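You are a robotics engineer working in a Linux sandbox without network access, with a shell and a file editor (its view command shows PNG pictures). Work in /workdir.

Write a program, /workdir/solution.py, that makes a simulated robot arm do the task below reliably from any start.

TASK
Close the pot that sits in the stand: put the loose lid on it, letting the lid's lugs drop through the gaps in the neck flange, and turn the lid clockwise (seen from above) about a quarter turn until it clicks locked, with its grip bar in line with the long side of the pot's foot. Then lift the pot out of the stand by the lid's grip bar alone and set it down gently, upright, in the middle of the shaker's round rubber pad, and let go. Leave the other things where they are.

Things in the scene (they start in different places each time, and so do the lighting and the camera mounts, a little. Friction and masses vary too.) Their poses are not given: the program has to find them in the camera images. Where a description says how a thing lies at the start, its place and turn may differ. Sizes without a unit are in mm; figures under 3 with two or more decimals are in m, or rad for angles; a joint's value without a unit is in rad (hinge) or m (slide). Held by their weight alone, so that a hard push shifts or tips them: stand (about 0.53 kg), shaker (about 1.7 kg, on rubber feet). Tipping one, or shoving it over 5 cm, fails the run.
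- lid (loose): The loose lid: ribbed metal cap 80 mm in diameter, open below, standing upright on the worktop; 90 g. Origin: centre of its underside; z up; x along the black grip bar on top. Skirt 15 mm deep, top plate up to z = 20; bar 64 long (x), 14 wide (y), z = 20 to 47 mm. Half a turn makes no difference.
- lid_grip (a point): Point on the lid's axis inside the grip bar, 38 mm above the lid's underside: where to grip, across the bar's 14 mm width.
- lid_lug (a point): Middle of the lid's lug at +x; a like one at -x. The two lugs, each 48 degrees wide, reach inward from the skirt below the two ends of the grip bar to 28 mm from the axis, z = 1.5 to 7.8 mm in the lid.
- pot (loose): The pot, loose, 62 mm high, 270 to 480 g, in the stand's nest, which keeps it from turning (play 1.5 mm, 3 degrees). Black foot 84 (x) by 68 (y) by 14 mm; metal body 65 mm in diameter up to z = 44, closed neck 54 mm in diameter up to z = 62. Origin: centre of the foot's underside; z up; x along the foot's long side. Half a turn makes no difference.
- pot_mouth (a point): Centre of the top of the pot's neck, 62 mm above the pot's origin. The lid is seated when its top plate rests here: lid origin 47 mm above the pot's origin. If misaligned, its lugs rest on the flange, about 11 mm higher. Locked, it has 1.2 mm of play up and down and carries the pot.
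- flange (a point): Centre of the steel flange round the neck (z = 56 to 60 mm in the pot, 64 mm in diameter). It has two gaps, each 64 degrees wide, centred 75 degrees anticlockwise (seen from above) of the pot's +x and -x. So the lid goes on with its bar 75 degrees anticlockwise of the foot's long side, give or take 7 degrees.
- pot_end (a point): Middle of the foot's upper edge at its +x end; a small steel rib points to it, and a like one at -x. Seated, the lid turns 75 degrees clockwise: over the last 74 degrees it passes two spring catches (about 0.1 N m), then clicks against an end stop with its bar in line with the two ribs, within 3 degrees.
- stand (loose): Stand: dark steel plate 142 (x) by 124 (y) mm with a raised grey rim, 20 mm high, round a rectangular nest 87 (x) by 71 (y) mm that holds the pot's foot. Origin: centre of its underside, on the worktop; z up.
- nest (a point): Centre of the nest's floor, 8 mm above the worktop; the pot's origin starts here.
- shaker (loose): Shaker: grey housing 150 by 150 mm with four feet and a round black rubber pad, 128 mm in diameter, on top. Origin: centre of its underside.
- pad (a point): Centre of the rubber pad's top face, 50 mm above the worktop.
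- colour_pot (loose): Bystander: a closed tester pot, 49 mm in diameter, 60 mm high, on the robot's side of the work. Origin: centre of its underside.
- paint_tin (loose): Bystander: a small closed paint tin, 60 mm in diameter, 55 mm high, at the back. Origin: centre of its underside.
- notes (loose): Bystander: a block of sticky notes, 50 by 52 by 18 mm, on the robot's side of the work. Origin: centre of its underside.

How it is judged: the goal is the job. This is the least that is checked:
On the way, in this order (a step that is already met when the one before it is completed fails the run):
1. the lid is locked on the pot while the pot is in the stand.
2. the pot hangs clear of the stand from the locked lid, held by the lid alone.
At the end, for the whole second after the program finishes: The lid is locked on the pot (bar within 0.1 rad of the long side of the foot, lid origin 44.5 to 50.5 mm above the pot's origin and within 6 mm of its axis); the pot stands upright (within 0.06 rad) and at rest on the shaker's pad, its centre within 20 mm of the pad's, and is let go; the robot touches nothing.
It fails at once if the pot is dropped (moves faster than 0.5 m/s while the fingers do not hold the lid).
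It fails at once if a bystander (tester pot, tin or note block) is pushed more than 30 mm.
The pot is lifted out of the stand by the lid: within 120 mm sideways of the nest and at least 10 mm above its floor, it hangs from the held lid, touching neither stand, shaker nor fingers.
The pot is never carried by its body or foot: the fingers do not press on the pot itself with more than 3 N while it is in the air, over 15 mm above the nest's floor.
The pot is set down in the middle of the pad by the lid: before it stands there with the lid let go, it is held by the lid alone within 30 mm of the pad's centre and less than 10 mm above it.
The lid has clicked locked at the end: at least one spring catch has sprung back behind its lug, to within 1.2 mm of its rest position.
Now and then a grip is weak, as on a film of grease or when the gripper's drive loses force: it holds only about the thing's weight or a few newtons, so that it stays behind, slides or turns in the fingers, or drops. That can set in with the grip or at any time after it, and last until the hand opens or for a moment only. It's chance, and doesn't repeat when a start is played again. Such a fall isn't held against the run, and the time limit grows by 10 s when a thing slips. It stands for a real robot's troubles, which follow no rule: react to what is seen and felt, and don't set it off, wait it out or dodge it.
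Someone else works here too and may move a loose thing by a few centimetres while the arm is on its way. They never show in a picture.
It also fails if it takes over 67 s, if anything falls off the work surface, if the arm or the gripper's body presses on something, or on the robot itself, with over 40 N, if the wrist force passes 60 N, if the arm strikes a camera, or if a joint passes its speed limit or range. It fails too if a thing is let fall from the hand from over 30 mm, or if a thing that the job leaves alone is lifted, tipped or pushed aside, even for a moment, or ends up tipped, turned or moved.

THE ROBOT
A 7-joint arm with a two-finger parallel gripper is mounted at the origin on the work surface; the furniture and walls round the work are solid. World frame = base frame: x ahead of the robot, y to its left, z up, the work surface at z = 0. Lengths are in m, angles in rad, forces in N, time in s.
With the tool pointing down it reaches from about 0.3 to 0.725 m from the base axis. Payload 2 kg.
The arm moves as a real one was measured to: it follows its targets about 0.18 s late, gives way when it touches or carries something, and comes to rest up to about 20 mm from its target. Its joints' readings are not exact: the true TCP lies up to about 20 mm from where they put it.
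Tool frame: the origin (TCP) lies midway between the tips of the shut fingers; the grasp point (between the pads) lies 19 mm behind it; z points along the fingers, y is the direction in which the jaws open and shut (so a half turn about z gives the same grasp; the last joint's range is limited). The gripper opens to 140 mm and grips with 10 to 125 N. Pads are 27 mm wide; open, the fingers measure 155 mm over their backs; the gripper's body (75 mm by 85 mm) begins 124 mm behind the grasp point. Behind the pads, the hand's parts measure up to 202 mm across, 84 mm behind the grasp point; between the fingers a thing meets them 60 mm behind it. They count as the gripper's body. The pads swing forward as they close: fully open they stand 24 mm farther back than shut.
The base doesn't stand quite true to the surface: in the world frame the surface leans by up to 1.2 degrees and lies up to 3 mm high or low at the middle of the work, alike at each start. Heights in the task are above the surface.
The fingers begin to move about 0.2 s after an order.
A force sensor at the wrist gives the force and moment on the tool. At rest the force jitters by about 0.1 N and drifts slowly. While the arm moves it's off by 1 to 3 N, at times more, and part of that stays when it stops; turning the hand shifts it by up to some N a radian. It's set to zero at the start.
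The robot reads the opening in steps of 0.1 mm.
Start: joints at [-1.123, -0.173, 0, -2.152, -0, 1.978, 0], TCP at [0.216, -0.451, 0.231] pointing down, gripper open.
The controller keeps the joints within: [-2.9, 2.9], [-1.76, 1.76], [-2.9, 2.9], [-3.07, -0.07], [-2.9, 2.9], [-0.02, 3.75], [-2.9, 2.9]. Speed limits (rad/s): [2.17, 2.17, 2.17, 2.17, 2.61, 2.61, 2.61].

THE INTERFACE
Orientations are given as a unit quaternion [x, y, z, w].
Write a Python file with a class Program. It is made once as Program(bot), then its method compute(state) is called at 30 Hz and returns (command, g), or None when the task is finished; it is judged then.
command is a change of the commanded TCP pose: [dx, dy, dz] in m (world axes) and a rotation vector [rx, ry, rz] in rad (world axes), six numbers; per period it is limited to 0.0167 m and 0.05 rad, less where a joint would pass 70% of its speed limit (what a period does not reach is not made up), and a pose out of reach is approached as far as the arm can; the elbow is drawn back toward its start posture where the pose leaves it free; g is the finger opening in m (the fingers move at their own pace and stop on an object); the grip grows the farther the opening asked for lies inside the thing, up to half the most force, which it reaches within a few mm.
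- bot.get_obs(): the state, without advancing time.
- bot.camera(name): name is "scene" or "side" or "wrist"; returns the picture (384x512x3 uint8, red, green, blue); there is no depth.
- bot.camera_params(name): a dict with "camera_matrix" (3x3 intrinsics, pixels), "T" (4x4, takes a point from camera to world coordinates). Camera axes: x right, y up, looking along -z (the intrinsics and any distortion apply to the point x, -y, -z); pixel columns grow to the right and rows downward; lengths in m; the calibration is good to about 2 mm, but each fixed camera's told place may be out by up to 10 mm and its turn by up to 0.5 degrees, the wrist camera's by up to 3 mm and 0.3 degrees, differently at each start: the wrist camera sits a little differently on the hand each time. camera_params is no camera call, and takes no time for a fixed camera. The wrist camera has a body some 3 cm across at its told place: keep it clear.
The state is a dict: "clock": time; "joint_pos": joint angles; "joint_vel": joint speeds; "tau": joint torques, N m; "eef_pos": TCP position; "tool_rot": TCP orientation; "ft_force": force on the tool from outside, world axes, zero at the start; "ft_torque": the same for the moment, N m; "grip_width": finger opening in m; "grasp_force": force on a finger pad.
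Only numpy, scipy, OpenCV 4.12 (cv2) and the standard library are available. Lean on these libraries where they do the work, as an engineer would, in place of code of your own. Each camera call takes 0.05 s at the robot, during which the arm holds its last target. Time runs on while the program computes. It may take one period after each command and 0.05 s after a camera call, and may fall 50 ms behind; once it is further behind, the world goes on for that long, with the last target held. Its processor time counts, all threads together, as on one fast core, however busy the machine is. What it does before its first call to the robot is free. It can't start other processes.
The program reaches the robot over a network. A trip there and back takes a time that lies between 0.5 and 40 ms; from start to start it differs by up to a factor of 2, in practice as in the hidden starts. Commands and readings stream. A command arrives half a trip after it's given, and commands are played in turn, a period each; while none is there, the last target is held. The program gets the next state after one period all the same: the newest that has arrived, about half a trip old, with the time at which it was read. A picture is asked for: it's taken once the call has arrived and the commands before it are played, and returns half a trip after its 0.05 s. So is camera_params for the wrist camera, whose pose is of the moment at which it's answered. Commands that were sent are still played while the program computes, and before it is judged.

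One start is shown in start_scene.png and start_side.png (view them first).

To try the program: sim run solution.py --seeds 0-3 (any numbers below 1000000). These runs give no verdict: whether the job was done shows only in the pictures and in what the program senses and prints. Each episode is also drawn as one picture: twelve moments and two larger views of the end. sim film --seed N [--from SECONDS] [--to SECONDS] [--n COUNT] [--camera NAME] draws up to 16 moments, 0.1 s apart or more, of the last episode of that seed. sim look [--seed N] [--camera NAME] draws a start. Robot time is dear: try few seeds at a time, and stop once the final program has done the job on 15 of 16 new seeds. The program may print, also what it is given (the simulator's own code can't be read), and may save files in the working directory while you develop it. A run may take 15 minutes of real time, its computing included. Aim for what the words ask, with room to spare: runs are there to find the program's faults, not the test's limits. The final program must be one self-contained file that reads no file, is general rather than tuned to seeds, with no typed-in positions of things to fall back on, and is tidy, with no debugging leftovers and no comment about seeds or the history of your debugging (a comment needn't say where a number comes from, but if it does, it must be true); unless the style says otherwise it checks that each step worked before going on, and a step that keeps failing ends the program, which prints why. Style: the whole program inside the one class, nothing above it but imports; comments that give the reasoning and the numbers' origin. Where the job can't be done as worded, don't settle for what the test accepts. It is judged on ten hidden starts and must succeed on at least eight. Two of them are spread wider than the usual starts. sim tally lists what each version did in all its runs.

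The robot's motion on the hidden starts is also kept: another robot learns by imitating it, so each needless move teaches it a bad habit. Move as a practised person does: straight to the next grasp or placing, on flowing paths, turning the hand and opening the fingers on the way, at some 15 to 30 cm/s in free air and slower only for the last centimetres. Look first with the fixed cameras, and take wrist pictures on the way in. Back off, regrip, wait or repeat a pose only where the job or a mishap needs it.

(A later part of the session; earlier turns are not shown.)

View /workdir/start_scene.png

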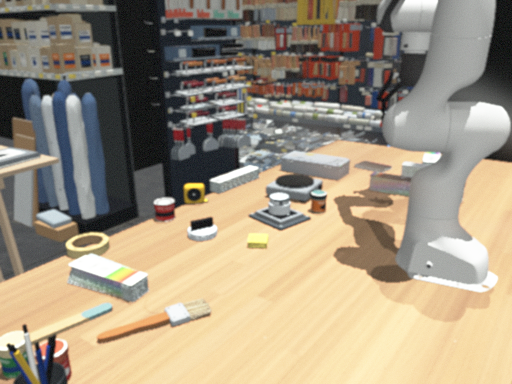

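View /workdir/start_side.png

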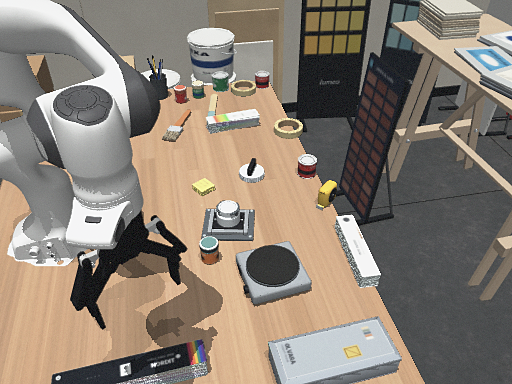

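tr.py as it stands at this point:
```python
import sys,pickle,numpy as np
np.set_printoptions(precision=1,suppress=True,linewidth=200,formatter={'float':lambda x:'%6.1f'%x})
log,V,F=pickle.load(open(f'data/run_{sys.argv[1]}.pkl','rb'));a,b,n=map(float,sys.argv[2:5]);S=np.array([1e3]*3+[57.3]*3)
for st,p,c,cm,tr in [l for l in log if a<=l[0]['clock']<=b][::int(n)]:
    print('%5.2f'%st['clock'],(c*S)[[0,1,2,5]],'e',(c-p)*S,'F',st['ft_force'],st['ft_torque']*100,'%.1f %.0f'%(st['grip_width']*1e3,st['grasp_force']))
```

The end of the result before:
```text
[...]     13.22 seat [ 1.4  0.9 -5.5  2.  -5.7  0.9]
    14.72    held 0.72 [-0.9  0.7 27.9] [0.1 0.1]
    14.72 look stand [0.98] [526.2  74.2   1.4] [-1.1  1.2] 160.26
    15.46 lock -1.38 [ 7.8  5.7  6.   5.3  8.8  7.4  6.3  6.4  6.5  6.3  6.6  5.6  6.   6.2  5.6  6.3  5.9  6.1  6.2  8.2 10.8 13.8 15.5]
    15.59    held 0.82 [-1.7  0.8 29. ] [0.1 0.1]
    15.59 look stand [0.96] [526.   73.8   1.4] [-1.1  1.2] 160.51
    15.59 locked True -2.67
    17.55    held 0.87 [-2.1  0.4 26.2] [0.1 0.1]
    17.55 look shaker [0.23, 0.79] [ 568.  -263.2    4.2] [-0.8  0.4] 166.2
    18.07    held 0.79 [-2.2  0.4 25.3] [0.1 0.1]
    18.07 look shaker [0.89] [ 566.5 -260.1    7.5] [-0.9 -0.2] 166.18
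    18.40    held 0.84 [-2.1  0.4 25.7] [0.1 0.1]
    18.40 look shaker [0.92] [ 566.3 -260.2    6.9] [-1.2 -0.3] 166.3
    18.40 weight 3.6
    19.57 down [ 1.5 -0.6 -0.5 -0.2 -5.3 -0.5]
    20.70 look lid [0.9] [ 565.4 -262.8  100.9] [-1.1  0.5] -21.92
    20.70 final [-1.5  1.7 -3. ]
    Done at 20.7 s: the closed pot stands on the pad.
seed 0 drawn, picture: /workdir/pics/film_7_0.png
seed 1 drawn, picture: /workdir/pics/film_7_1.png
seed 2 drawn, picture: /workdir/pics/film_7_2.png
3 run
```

View /workdir/pics/film_7_2.png

```bash
cd /workdir; python3 tr.py 6033 4.9 6.3 1; python3 tr.py 3316 5.4 6.6 1; python3 tr.py 9573 11 16.6 3
```

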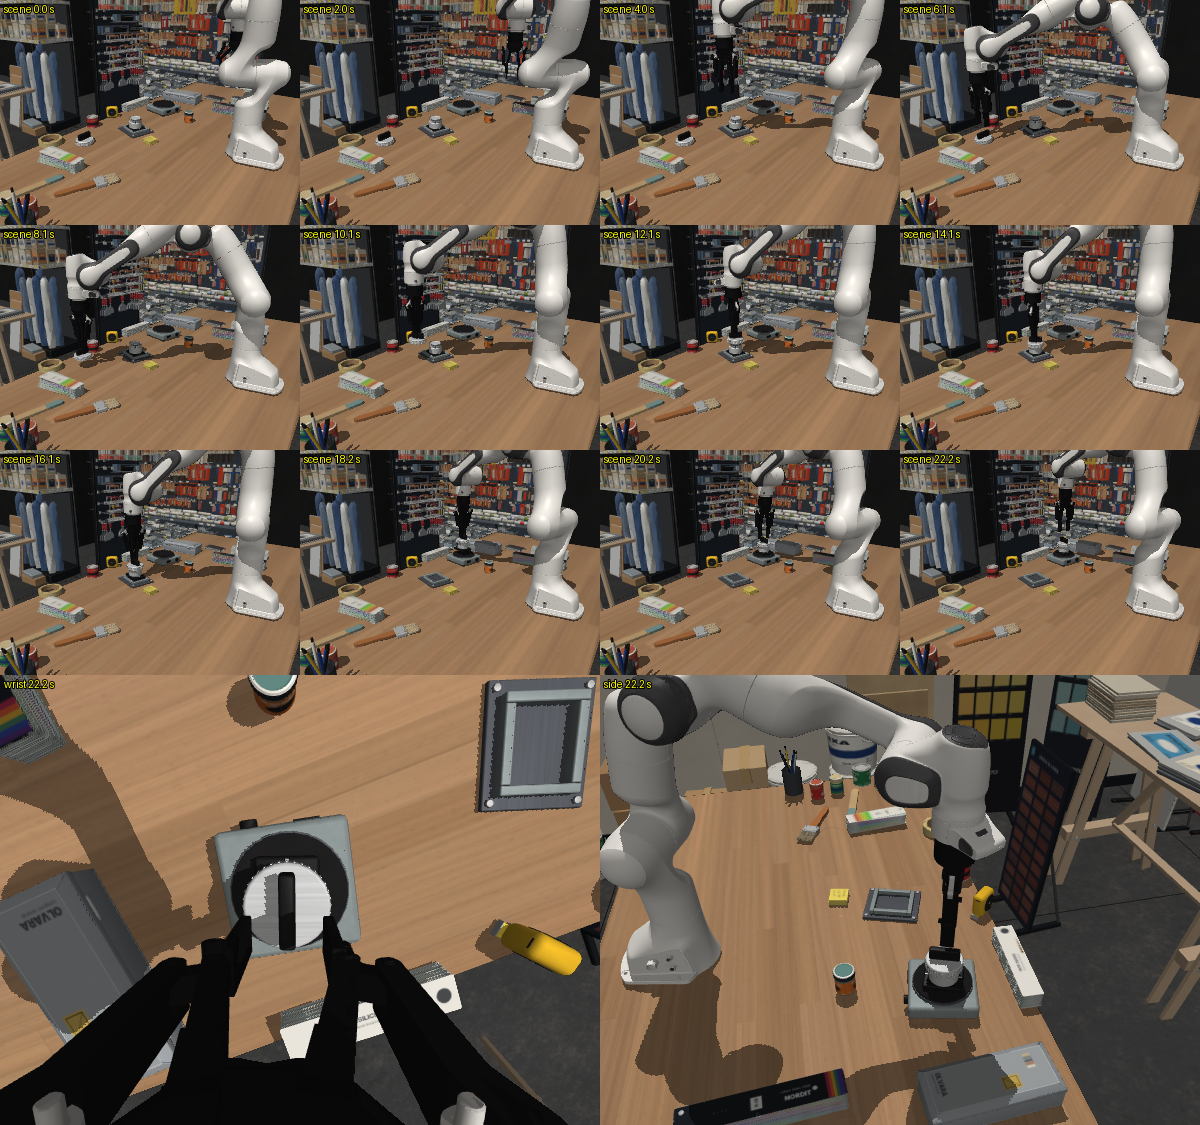

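```text
 4.90 [ 571.3  -75.2   34.5  -90.2] e [  -0.8   -0.9   -1.7   -0.1    0.1    0.1] F [   0.3   -0.5   -0.3] [   3.4   -2.4    0.6] 50.0 0
 4.93 [ 571.2  -75.0   32.1  -90.1] e [  -0.9   -0.8   -2.4   -0.1    0.1    0.1] F [   0.5    0.6   -0.5] [   5.9   -2.1   -0.0] 50.0 0
 4.97 [ 571.1  -74.6   30.0  -90.1] e [  -0.9   -0.5   -3.0   -0.0    0.2    0.1] F [   0.1   -0.1   -0.6] [   4.1   -2.6    0.4] 50.0 0
 5.00 [ 571.1  -74.2   28.4  -90.1] e [  -0.9   -0.3   -3.5   -0.0    0.2    0.1] F [   0.3   -0.3   -0.8] [   5.5   -3.5    0.2] 50.0 0
 5.03 [ 571.2  -73.8   27.3  -90.1] e [  -0.9    0.0   -3.9    0.0    0.2    0.1] F [   0.3   -0.1   -1.0] [   7.1   -6.3    0.1] 50.0 0
 5.07 [ 571.1  -73.5   26.8  -90.1] e [  -1.0    0.2   -4.2    0.0    0.3    0.1] F [   0.3   -0.2   -1.1] [   1.2   -8.6   -0.7] 50.0 0
 5.10 [ 571.1  -73.4   26.8  -90.0] e [  -1.0    0.2   -4.1    0.0    0.3    0.1] F [   0.1    0.0   -0.2] [   7.3   -8.0   -0.5] 50.0 0
 5.13 [ 571.2  -73.5   27.0  -90.0] e [  -0.8    0.1   -3.9    0.0    0.3    0.2] F [  -0.6   -0.2   -0.6] [   5.5    2.5    0.2] 50.0 0
 5.17 [ 571.4  -73.6   27.3  -90.0] e [  -0.7    0.0   -3.5   -0.0    0.2    0.2] F [  -0.5   -0.5   -0.4] [   7.1    0.5    0.2] 50.0 0
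 5.20 [ 571.6  -73.7   27.7  -90.0] e [  -0.5   -0.2   -3.1   -0.1    0.2    0.2] F [   0.0   -0.5   -0.3] [   6.1   -6.6    0.2] 46.0 0
 5.23 [ 571.8  -74.0   28.2  -90.0] e [  -0.3   -0.4   -2.7   -0.1    0.2    0.2] F [   0.3   -0.4    0.0] [   5.8   -6.5   -0.1] 38.1 0
 5.27 [ 572.0  -74.2   28.7  -90.0] e [  -0.0   -0.6   -2.2   -0.2    0.1    0.1] F [   0.2   -0.6   -0.1] [   5.7   -2.6    0.4] 29.7 0
 5.30 [ 572.3  -74.3   29.3  -90.1] e [   0.2   -0.8   -1.6   -0.2    0.1    0.1] F [   0.3   -0.1   -0.4] [   5.9   -2.6    0.6] 21.4 0
 5.33 [ 572.6  -74.4   29.8  -90.1] e [   0.5   -0.8   -1.0   -0.2    0.0    0.1] F [  -1.7    0.3    7.3] [  20.6   50.3    1.0] 13.2 14
 5.46 [ 573.6  -74.2   31.8  -90.3] e [   1.5   -0.7    0.9   -0.2   -0.1   -0.1] F [  -0.1   -0.2   -0.5] [   5.5   -3.5    0.5] 11.2 64
 5.49 [ 573.5  -74.1   31.7  -90.3] e [   1.5   -0.5    0.9   -0.2   -0.1   -0.1] F [   0.2   -0.2   -0.6] [   4.6   -5.6   -0.1] 11.2 64
 5.53 [ 573.5  -74.0   31.6  -90.3] e [   1.4   -0.4    0.8   -0.2   -0.1   -0.1] F [   0.1   -0.2   -1.0] [   5.8   -5.2    0.1] 11.2 64
 5.56 [ 573.4  -73.9   31.5  -90.3] e [   1.3   -0.3    0.7   -0.2   -0.1   -0.2] F [   0.4   -0.1   -0.9] [   3.2  -10.8    0.2] 11.2 64
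 5.59 [ 573.3  -73.8   31.5  -90.3] e [   1.3   -0.2    0.6   -0.2   -0.1   -0.2] F [  -0.1    0.0   -0.9] [   5.5   -3.6   -0.7] 11.2 64
 5.62 [ 573.3  -73.8   31.4  -90.3] e [   1.2   -0.2    0.5   -0.2   -0.1   -0.1] F [   0.0    0.1   -1.0] [   4.8   -3.9    0.3] 13.2 19
 5.66 [ 573.2  -73.7   31.3  -90.3] e [   1.1   -0.2    0.5   -0.1   -0.1   -0.1] F [   0.1    0.0   -1.1] [   6.0   -2.3    0.1] 13.4 13
 5.69 [ 573.2  -73.8   31.3  -90.3] e [   1.1   -0.2    0.4   -0.1   -0.1   -0.1] F [   0.1   -0.1   -0.9] [   6.2   -3.6   -0.2] 13.5 12
 5.72 [ 573.1  -73.8   31.3  -90.3] e [   1.1   -0.2    0.4   -0.1   -0.1   -0.1] F [   0.3   -0.2   -1.0] [   5.2   -3.0    0.0] 13.5 11
 5.76 [ 573.0  -73.8   31.3  -90.3] e [   0.9   -0.2    0.1   -0.1   -0.1   -0.1] F [   0.5   -0.3   -1.3] [   5.4   -8.7    0.9] 13.5 11
 5.79 [ 572.5  -73.8   31.7  -90.3] e [   0.5   -0.3   -0.6   -0.1    0.0   -0.1] F [   0.3   -0.4   -1.5] [   6.4   -5.9    0.3] 13.5 11
 5.83 [ 571.9  -73.9   32.4  -90.3] e [  -0.1   -0.3   -1.6   -0.1    0.1   -0.1] F [  -0.0   -0.2   -1.9] [   7.1   -1.2    0.3] 13.5 11
 5.86 [ 571.4  -74.0   33.8  -90.3] e [  -0.7   -0.4   -2.7   -0.1    0.2   -0.1] F [  -0.0   -0.1   -2.2] [   6.8   -0.8    0.1] 13.5 11
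 5.89 [ 571.1  -74.1   35.8  -90.3] e [  -1.0   -0.5   -3.7   -0.1    0.3   -0.1] F [  -0.0   -0.7   -1.6] [   5.6   -1.7    0.2] 13.5 11
 5.92 [ 571.0  -74.2   38.5  -90.3] e [  -1.1   -0.7   -4.4   -0.1    0.4   -0.1] F [   0.4   -0.1   -1.3] [   5.4   -1.8    0.1] 13.5 10
 5.96 [ 571.0  -74.4   42.0  -90.3] e [  -1.0   -0.8   -5.0   -0.1    0.5   -0.1] F [   0.5    0.0   -1.6] [   5.5   -3.3   -0.6] 13.5 10
 5.99 [ 571.3  -74.5   46.0  -90.3] e [  -0.8   -1.0   -5.2   -0.1    0.5   -0.1] F [   0.8    0.7   -1.5] [   6.5   -3.7    0.6] 13.5 9
 6.03 [ 571.6  -74.7   50.6  -90.3] e [  -0.4   -1.1   -5.2   -0.1    0.5   -0.1] F [   0.0    0.5   -1.0] [   6.4   -4.6    0.3] 13.5 8
 6.06 [ 572.0  -74.8   55.8  -90.3] e [  -0.0   -1.3   -5.0   -0.1    0.5   -0.1] F [   0.6    0.2   -1.5] [   5.0   -5.4    0.3] 13.5 7
 6.09 [ 572.4  -74.9   61.3  -90.3] e [   0.4   -1.4   -4.5   -0.1    0.5   -0.1] F [   0.5    0.5   -1.4] [   3.5   -4.8   -0.3] 12.4 5
 6.12 [ 572.8  -75.0   67.1  -90.3] e [   0.9   -6.9  -42.2   -0.1    0.5   -2.4] F [  -0.1    0.2   -0.5] [   4.4   -5.9   -0.5] 1.8 0
 6.16 [ 573.3  -75.0   73.3  -90.2] e [   1.3   -6.9  -36.1   -0.2    0.4   -2.3] F [  -0.5   -0.1    0.1] [   4.7   -6.0   -0.4] 0.1 0
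 6.19 [ 573.6  -74.8   79.5  -90.1] e [   1.7   -6.7  -29.9   -0.2    0.4   -2.2] F [   0.0   -1.1    0.2] [   1.9   -7.8   -0.5] 0.0 0
 6.22 [ 573.9  -74.5   85.6  -89.8] e [   2.0   -6.3  -23.7   -0.2    0.3   -2.0] F [  -0.6   -1.5    0.4] [   1.3   -5.6   -0.4] 0.0 0
 6.26 [ 574.1  -73.9   91.7  -89.5] e [   2.2   -5.7  -17.6   -0.2    0.3   -1.7] F [  -0.9   -1.2   -0.2] [   0.5   -9.8   -1.5] 0.0 0
 6.29 [ 573.9  -72.9   98.1  -89.1] e [   2.0   -4.8  -11.3   -0.2    0.3   -1.2] F [  -1.1   -1.5   -0.4] [   0.2   -4.8   -0.7] 0.0 0
 5.40 [ 627.5   38.6   33.1  -22.1] e [   0.4   -0.6   -1.9   -0.0   -0.1    0.1] F [  -0.0   -0.2   -0.7] [  -0.8   -2.7    0.6] 50.0 0
 5.43 [ 627.3   39.1   30.6  -22.1] e [   0.3   -0.3   -2.5    0.0   -0.1    0.1] F [   0.2    0.1   -1.1] [   1.1   -2.7    0.3] 50.0 0
 5.47 [ 627.2   39.5   28.6  -22.1] e [   0.2    0.0   -3.1    0.0   -0.0    0.1] F [   0.0    0.4   -0.5] [   2.0   -2.3    1.0] 50.0 0
 5.50 [ 627.0   39.7   27.1  -22.1] e [   0.1    0.2   -3.5    0.0    0.0    0.1] F [   0.2    0.2   -0.8] [   3.1   -3.9    0.6] 50.0 0
 5.53 [ 627.1   39.8   26.4  -22.1] e [   0.2    0.1   -3.5    0.0    0.0    0.1] F [  -3.8    0.3    8.4] [ -10.5  124.6   -1.8] 50.0 5
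 5.57 [ 627.5   39.7   27.0  -22.1] e [   0.7   -0.0   -2.6   -0.0    0.0    0.1] F [   1.2    0.8    0.7] [   2.9  -12.1    1.0] 50.0 0
 5.60 [ 627.7   39.6   27.4  -22.1] e [   1.0   -0.2   -2.2   -0.1   -0.0    0.1] F [  -0.1    0.7    0.1] [   1.0   -0.8    0.2] 50.0 0
 5.63 [ 627.9   39.5   27.7  -22.1] e [   1.1   -0.4   -1.8   -0.1   -0.0    0.1] F [   0.1    0.7    0.2] [   0.7   -1.7    0.6] 50.0 0
 5.67 [ 628.0   39.4   28.0  -22.1] e [   1.3   -0.6   -1.6   -0.2   -0.0    0.0] F [  -0.0    0.3    0.1] [   0.7   -2.2    0.5] 50.0 0
 5.70 [ 628.1   39.2   28.2  -22.1] e [   1.4   -0.7   -1.4   -0.2   -0.0    0.0] F [  -0.1    0.3   -0.1] [   0.3   -2.5    0.3] 46.0 0
 5.73 [ 628.2   39.1   28.4  -22.2] e [   1.5   -0.8   -1.2   -0.2   -0.1   -0.0] F [  -0.0    0.6    0.1] [  -0.9   -3.2    1.0] 38.1 0
 5.77 [ 628.2   39.1   28.5  -22.2] e [   1.5   -0.8   -1.0   -0.2   -0.1   -0.1] F [  -0.0    0.4    0.1] [   0.0   -2.5    0.7] 29.7 0
 5.80 [ 628.2   39.2   28.7  -22.3] e [   1.5   -0.7   -0.9   -0.2   -0.1   -0.1] F [   1.6    1.8    0.4] [  52.1  -42.5   -3.3] 21.4 0
 5.83 [ 628.2   39.5   28.9  -22.3] e [   1.5   -0.5   -0.7   -0.2   -0.1   -0.1] F [  -0.7    0.3    2.2] [   6.6   18.5   -2.2] 13.2 14
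 5.97 [ 628.1   40.0   29.9  -22.3] e [   1.4    0.1    0.3   -0.1   -0.1   -0.1] F [  -0.4    0.5   -0.7] [   1.2   -5.7    0.4] 11.3 64
 6.00 [ 627.9   40.0   29.6  -22.2] e [   1.1    0.1    0.0   -0.1   -0.1   -0.1] F [  -0.4    0.1   -0.7] [   1.3   -6.5    0.1] 11.3 64
 6.03 [ 627.5   40.0   29.3  -22.2] e [   0.8    0.1   -0.3   -0.1   -0.0   -0.1] F [   0.0    0.1   -0.5] [   0.7   -3.5    0.7] 11.3 64
 6.07 [ 627.3   40.0   29.1  -22.2] e [   0.6    0.0   -0.4   -0.1   -0.0   -0.1] F [   0.3    0.2    0.1] [  -5.0   -6.2    0.2] 11.3 64
 6.10 [ 627.3   40.0   29.2  -22.2] e [   0.6    0.0   -0.4   -0.1   -0.0   -0.0] F [   0.1    0.5   -0.1] [   1.9   -3.5    0.9] 11.3 64
 6.13 [ 627.2   40.0   29.1  -22.2] e [   0.5    0.0   -0.4   -0.1   -0.0   -0.0] F [   0.0    0.5    0.9] [  -3.3    5.6    0.0] 11.3 64
 6.17 [ 627.2   40.0   29.1  -22.2] e [   0.5    0.0   -0.4   -0.1   -0.0   -0.0] F [   0.1    0.4    0.2] [   2.8   -5.9    0.8] 11.3 64
 6.20 [ 627.3   40.0   29.2  -22.2] e [   0.5    0.0   -0.4   -0.1   -0.0   -0.0] F [   0.2    0.6   -0.3] [   2.3   -8.9    1.0] 11.3 64
 6.23 [ 627.3   39.9   29.3  -22.2] e [   0.6   -0.0   -0.3   -0.1   -0.0   -0.1] F [   0.0    0.6   -1.1] [   1.0   -2.8    1.0] 11.3 64
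 6.27 [ 627.4   39.8   29.5  -22.2] e [   0.6   -0.1   -0.4   -0.1   -0.0   -0.1] F [   0.0    0.5   -1.1] [   0.4   -5.0    0.3] 11.3 64
 6.30 [ 627.3   39.7   30.0  -22.2] e [   0.6   -0.2   -1.0   -0.1   -0.0   -0.1] F [   0.3    0.5   -1.7] [   0.2   -7.4    0.1] 11.3 64
 6.33 [ 627.0   39.5   31.0  -22.2] e [   0.3   -0.4   -1.9   -0.1    0.0   -0.1] F [  -0.3    0.5   -2.2] [  -0.1   -3.7    0.2] 11.3 64
 6.37 [ 626.7   39.3   32.4  -22.2] e [  -0.0   -0.6   -2.9   -0.1    0.1   -0.1] F [  -0.4    0.5   -2.6] [  -0.6   -2.1    0.6] 11.3 64
 6.40 [ 626.4   39.1   34.5  -22.2] e [  -0.3   -0.8   -3.8   -0.1    0.2   -0.1] F [  -0.1    1.1   -1.6] [  -1.5   -0.6    0.1] 11.3 64
 6.43 [ 626.3   38.9   37.3  -22.2] e [  -0.4   -1.0   -4.6   -0.1    0.2   -0.1] F [   0.5    1.0   -1.9] [  -0.4   -1.9    0.6] 11.3 64
 6.47 [ 626.3   38.8   40.7  -22.3] e [  -0.4   -1.2   -5.1   -0.1    0.3   -0.1] F [   0.2    0.2   -2.6] [  -0.6   -2.4    0.4] 11.3 64
 6.50 [ 626.4   38.7   44.8  -22.3] e [  -0.3   -1.3   -5.4   -0.2    0.3   -0.1] F [   0.5   -0.3   -2.4] [  -0.5   -3.8    0.6] 11.3 64
 6.53 [ 626.7   38.6   49.5  -22.3] e [  -0.0   -1.3   -5.4   -0.2    0.3   -0.1] F [   0.4    0.6   -1.9] [  -0.1   -5.0    0.7] 11.3 64
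 6.57 [ 627.0   38.6   54.7  -22.3] e [   0.2   -1.4   -5.2   -0.2    0.3   -0.1] F [  -0.2    0.9   -1.5] [   0.1   -5.5    0.6] 11.3 64
 6.60 [ 627.2   38.5   60.2  -22.3] e [   0.5   -1.4   -4.8   -0.2    0.3   -0.1] F [   0.2    0.5   -2.1] [   1.1   -6.7    0.1] 11.3 64
11.01 [ 522.8  104.8  120.3   51.3] e [  -0.8    0.9    0.3    0.2    0.1   -0.8] F [   0.0    0.3   -0.5] [  -3.2   -7.7    1.3] 11.3 64
11.20 [ 520.9   93.8  119.1   55.2] e [  -0.4   -0.3   -0.1    0.5   -0.0   -0.5] F [   0.0   -0.1   -0.3] [ -16.3  -10.5    1.3] 11.3 64
11.30 [ 520.0   89.9  118.3   55.8] e [  -1.3    1.6    0.0    0.7    0.2   -0.5] F [  -0.5    0.1   -0.5] [  -9.6   -1.9    2.2] 11.3 64
11.49 [ 521.1   82.2  116.1   55.8] e [  -1.7    2.6    0.0    0.6    0.1    0.1] F [  -0.3   -0.3   -1.1] [  -8.9   -4.6   -0.0] 11.3 64
11.59 [ 521.2   78.9  114.6   55.7] e [  -2.1    1.7   -0.4    0.5    0.2    0.3] F [   0.1    0.0   -1.4] [ -12.0   -4.9   -0.1] 11.3 64
11.69 [ 521.1   77.8  114.1   55.5] e [  -2.2    0.8   -0.1    0.5    0.2    0.2] F [  -0.2    0.2   -0.9] [  -3.0   -3.3    0.7] 11.3 64
11.79 [ 521.6   77.2  113.5   55.4] e [  -1.8    0.0    0.7    0.4    0.1    0.1] F [   0.0    0.1   -0.1] [  -5.6   -3.0   -0.2] 11.3 64
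11.89 [ 522.6   77.2  111.4   55.3] e [  -0.9   -0.3    1.8    0.4   -0.0   -0.0] F [   0.0   -0.3   -0.4] [  -6.6   -4.9    0.1] 11.3 64
11.99 [ 523.2   78.1  108.0   55.3] e [  -0.6   -0.2    1.4    0.4   -0.0   -0.0] F [  -0.1   -0.1   -0.1] [  -5.9   -4.9    0.1] 11.3 64
12.09 [ 523.3   79.3  104.1   55.3] e [  -0.7    0.4    0.3    0.3   -0.0    0.0] F [  -0.3    0.2   -1.0] [  -4.5   -4.7   -0.5] 11.3 64
12.19 [ 523.3   80.4  100.6   55.4] e [  -0.8    1.0   -0.8    0.3    0.0    0.1] F [   0.3   -0.0   -0.8] [  -3.0   -5.4    0.1] 11.3 64
12.29 [ 523.7   80.5   97.7   55.4] e [  -0.5    1.1   -1.3    0.2    0.1    0.1] F [   0.2   -0.1   -0.8] [  -2.7   -5.8    0.2] 11.3 64
12.39 [ 523.8   80.2   95.3   55.4] e [  -0.3    0.8   -1.2    0.2    0.1    0.1] F [   0.0    0.2   -0.7] [  -3.5   -5.6   -0.4] 11.3 64
12.49 [ 523.9   79.7   93.3   55.4] e [  -0.3    0.3   -0.8    0.2    0.0    0.0] F [   0.2   -0.1   -1.0] [  14.7  -11.9    0.0] 11.3 64
12.59 [ 524.2   79.7   91.5   55.3] e [   0.0    0.3   -0.1    0.2   -0.1    0.0] F [  -0.1   -0.1   -1.1] [   6.6   -8.8   -0.2] 11.3 64
12.69 [ 523.9   79.8   89.4   55.4] e [  -0.2    0.4    0.4    0.2   -0.1    0.1] F [  -0.1   -0.3   -0.3] [   1.1   -6.9   -0.7] 11.3 64
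12.79 [ 523.7   80.1   87.0   55.4] e [  -0.5    0.7    0.5    0.2   -0.0    0.1] F [   0.1    0.5   -0.5] [   1.5   -8.8   -0.0] 11.3 64
12.89 [ 523.7   80.5   84.5   55.4] e [  -0.4    1.1    0.4    0.1   -0.0    0.1] F [  -0.3    1.0   -0.7] [  11.9   -8.4    0.6] 11.3 64
12.99 [ 523.9   80.8   81.8   55.4] e [  -0.3    1.4    0.2    0.1   -0.0    0.1] F [  -2.8    1.2    9.6] [  14.3   68.2   -2.9] 11.3 65
13.09 [ 524.8   80.7   82.0   55.4] e [   0.7    1.3    2.9    0.1   -0.2    0.1] F [  -0.4    0.5    2.2] [  -1.4    8.8   -0.1] 11.3 64
13.19 [ 525.4   80.4   81.9   55.4] e [   1.2    1.0    5.3    0.1   -0.3    0.1] F [  -0.8    0.2    4.4] [  -4.0   20.2   -2.5] 11.3 65
13.29 [ 525.7   80.3   81.8   55.4] e [   0.1   -0.0   -0.0    0.0   -0.0   -0.0] F [  -1.7    0.6    7.0] [ -17.3   49.4   -4.1] 11.3 65
13.39 [ 525.5   80.3   81.7   55.4] e [  -0.0    0.0   -0.2   -0.0   -0.0    0.0] F [  -0.6    0.1    8.9] [ -33.4    8.3   -2.7] 11.3 65
13.49 [ 525.5   80.3   81.7   55.2] e [  -0.0    0.0   -0.2   -0.0   -0.0   -0.2] F [  -0.3    0.3    8.5] [ -27.8   -6.2    5.3] 11.3 65
13.59 [ 525.5   80.3   81.7   53.6] e [  -0.1   -0.0   -0.2   -0.0   -0.0   -0.8] F [   0.6    0.1    7.3] [ -11.4  -47.6    6.9] 11.3 65
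13.69 [ 525.5   80.2   81.7   50.5] e [  -0.1   -0.0   -0.2   -0.0   -0.0   -0.9] F [   0.7   -0.1    7.9] [ -31.8  -18.8    8.9] 11.3 65
13.79 [ 525.6   79.6   81.7   46.1] e [  -0.2   -0.5   -0.2   -0.0   -0.0   -0.9] F [   0.7   -0.9    7.7] [ -45.4  -26.8   10.1] 11.3 65
13.89 [ 525.7   79.0   81.7   40.4] e [  -0.2   -1.0   -0.2   -0.1   -0.0   -0.8] F [   0.4   -0.1    7.8] [ -46.5  -25.4    7.2] 11.3 65
13.99 [ 525.7   78.7   81.7   33.8] e [  -0.4   -1.2   -0.2   -0.1   -0.0   -0.7] F [   0.2   -0.8    7.3] [ -43.8  -17.3    4.5] 11.3 65
14.09 [ 525.7   78.8   81.7   26.7] e [  -0.6   -0.9   -0.2   -0.1   -0.0   -0.6] F [   1.9   -0.9    7.6] [ -48.2  -13.6    5.8] 11.3 65
14.19 [ 525.7   78.7   81.7   19.3] e [  -0.8   -0.8   -0.3   -0.1   -0.0   -0.4] F [   0.3   -1.0    8.3] [ -50.1   -6.2    4.5] 11.3 65
14.29 [ 525.8   78.5   81.7   12.0] e [  -1.0   -0.9   -0.3   -0.1   -0.0   -0.2] F [   0.8   -0.4    7.1] [ -51.9    4.1    4.3] 11.3 65
14.39 [ 525.8   78.1   81.7    5.1] e [  -1.1   -1.1   -0.3   -0.1   -0.0   -0.0] F [   0.5   -1.7    7.9] [ -47.9   17.9    4.2] 11.3 65
14.49 [ 525.9   77.7   81.7   -1.1] e [  -1.2   -1.3   -0.3   -0.1   -0.0    0.1] F [   0.6   -1.8    9.1] [ -59.4   18.9    5.3] 11.3 65
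14.59 [ 526.0   77.2   81.7   -6.7] e [  -1.3   -1.7   -0.3   -0.1   -0.0    0.1] F [  -0.7   -0.7   10.5] [ -48.0   33.6    3.6] 11.3 65
14.79 [ 526.1   76.5   81.7  -13.9] e [  -1.3   -2.3   -0.3   -0.2   -0.0    0.8] F [  -0.8   -1.6   11.0] [ -47.1   35.6    1.6] 11.3 65
14.89 [ 526.1   76.4   81.7  -15.3] e [  -1.3   -2.4   -0.3   -0.2   -0.0    0.6] F [  -0.3   -1.2   11.0] [ -36.8   40.0    3.3] 11.3 65
14.99 [ 526.1   76.3   81.7  -16.8] e [  -1.3   -2.5   -0.3   -0.2   -0.0    0.1] F [  -0.8   -1.4   11.3] [ -37.4   38.0    2.4] 11.3 65
15.09 [ 526.1   76.1   81.7  -18.0] e [  -1.2   -2.7   -0.3   -0.2   -0.0   -0.2] F [  -0.5   -0.8   10.8] [ -34.9   18.8    2.1] 11.3 65
15.19 [ 526.2   76.0   81.7  -19.0] e [  -1.2   -2.8   -0.3   -0.2   -0.0   -0.3] F [   0.1   -0.8   10.4] [ -30.3   10.6    2.4] 11.3 65
15.29 [ 526.2   75.9   81.7  -19.9] e [  -1.2   -2.9   -0.3   -0.2   -0.0   -0.2] F [   0.2   -1.3   10.7] [ -33.0   10.0    2.8] 11.3 65
15.39 [ 526.2   75.8   81.7  -20.7] e [  -1.2   -3.0   -0.3   -0.2   -0.0   -0.1] F [  -0.5   -1.6   11.4] [ -45.2   40.6    6.4] 11.3 65
15.59 [ 526.2   75.4   81.8  -22.3] e [  -0.0   -0.3    0.1   -0.0    0.0   -1.0] F [  -3.0   -1.6   10.8] [ -41.2  128.1    5.9] 11.3 65
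15.69 [ 526.4   75.1   82.1  -22.2] e [   0.2   -0.6    0.4   -0.1   -0.0   -1.0] F [  -1.0   -0.4    2.7] [ -15.2   42.5    1.6] 11.3 64
15.79 [ 526.7   75.1   82.6  -21.8] e [   0.4   -0.6    0.8   -0.1   -0.1   -0.6] F [  -0.7   -0.1   -0.6] [ -14.4   19.7    1.6] 11.3 64
15.89 [ 527.1   75.2   83.5  -21.3] e [   0.8   -0.5    1.5   -0.1   -0.2   -0.0] F [  -0.0    0.5   -3.1] [  12.0   19.3    1.3] 11.3 64
15.99 [ 526.9   75.3   86.4  -21.1] e [   0.7   -0.4   -0.0   -0.1   -0.1    0.1] F [  -0.2   -0.6   -4.5] [   3.6    2.8    0.8] 11.3 64
16.09 [ 527.1   75.2   93.5  -21.1] e [   0.8   -0.4   -1.8   -0.2   -0.0    0.1] F [  -0.2    1.0   -4.5] [   9.7    5.0    0.1] 11.3 64
16.19 [ 527.7   75.0  104.7  -21.1] e [   1.4   -0.6   -2.2   -0.2    0.0    0.1] F [   0.3    0.1   -4.7] [   8.1    0.7    0.6] 11.3 64
16.29 [ 528.5   74.7  118.9  -21.2] e [   2.3   -1.0   -1.1   -0.3   -0.0    0.1] F [   0.7    0.7   -4.0] [  15.2    0.1    0.4] 11.3 64
16.39 [ 529.3   72.2  133.6  -21.1] e [   2.7   -1.0    0.6   -0.3   -0.1    0.2] F [   0.4    0.3   -3.5] [  24.1    1.8    0.9] 11.3 64
16.49 [ 530.2   65.2  146.8  -21.0] e [   2.6   -1.0    2.3   -0.4   -0.3    0.2] F [   0.2   -0.1   -3.4] [  24.9    4.0    1.2] 11.3 64
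16.59 [ 531.6   53.1  156.4  -21.0] e [   2.4   -1.9    3.5   -0.4   -0.5    0.3] F [   0.3    0.3   -2.5] [  22.5    5.0    0.1] 11.3 64
```

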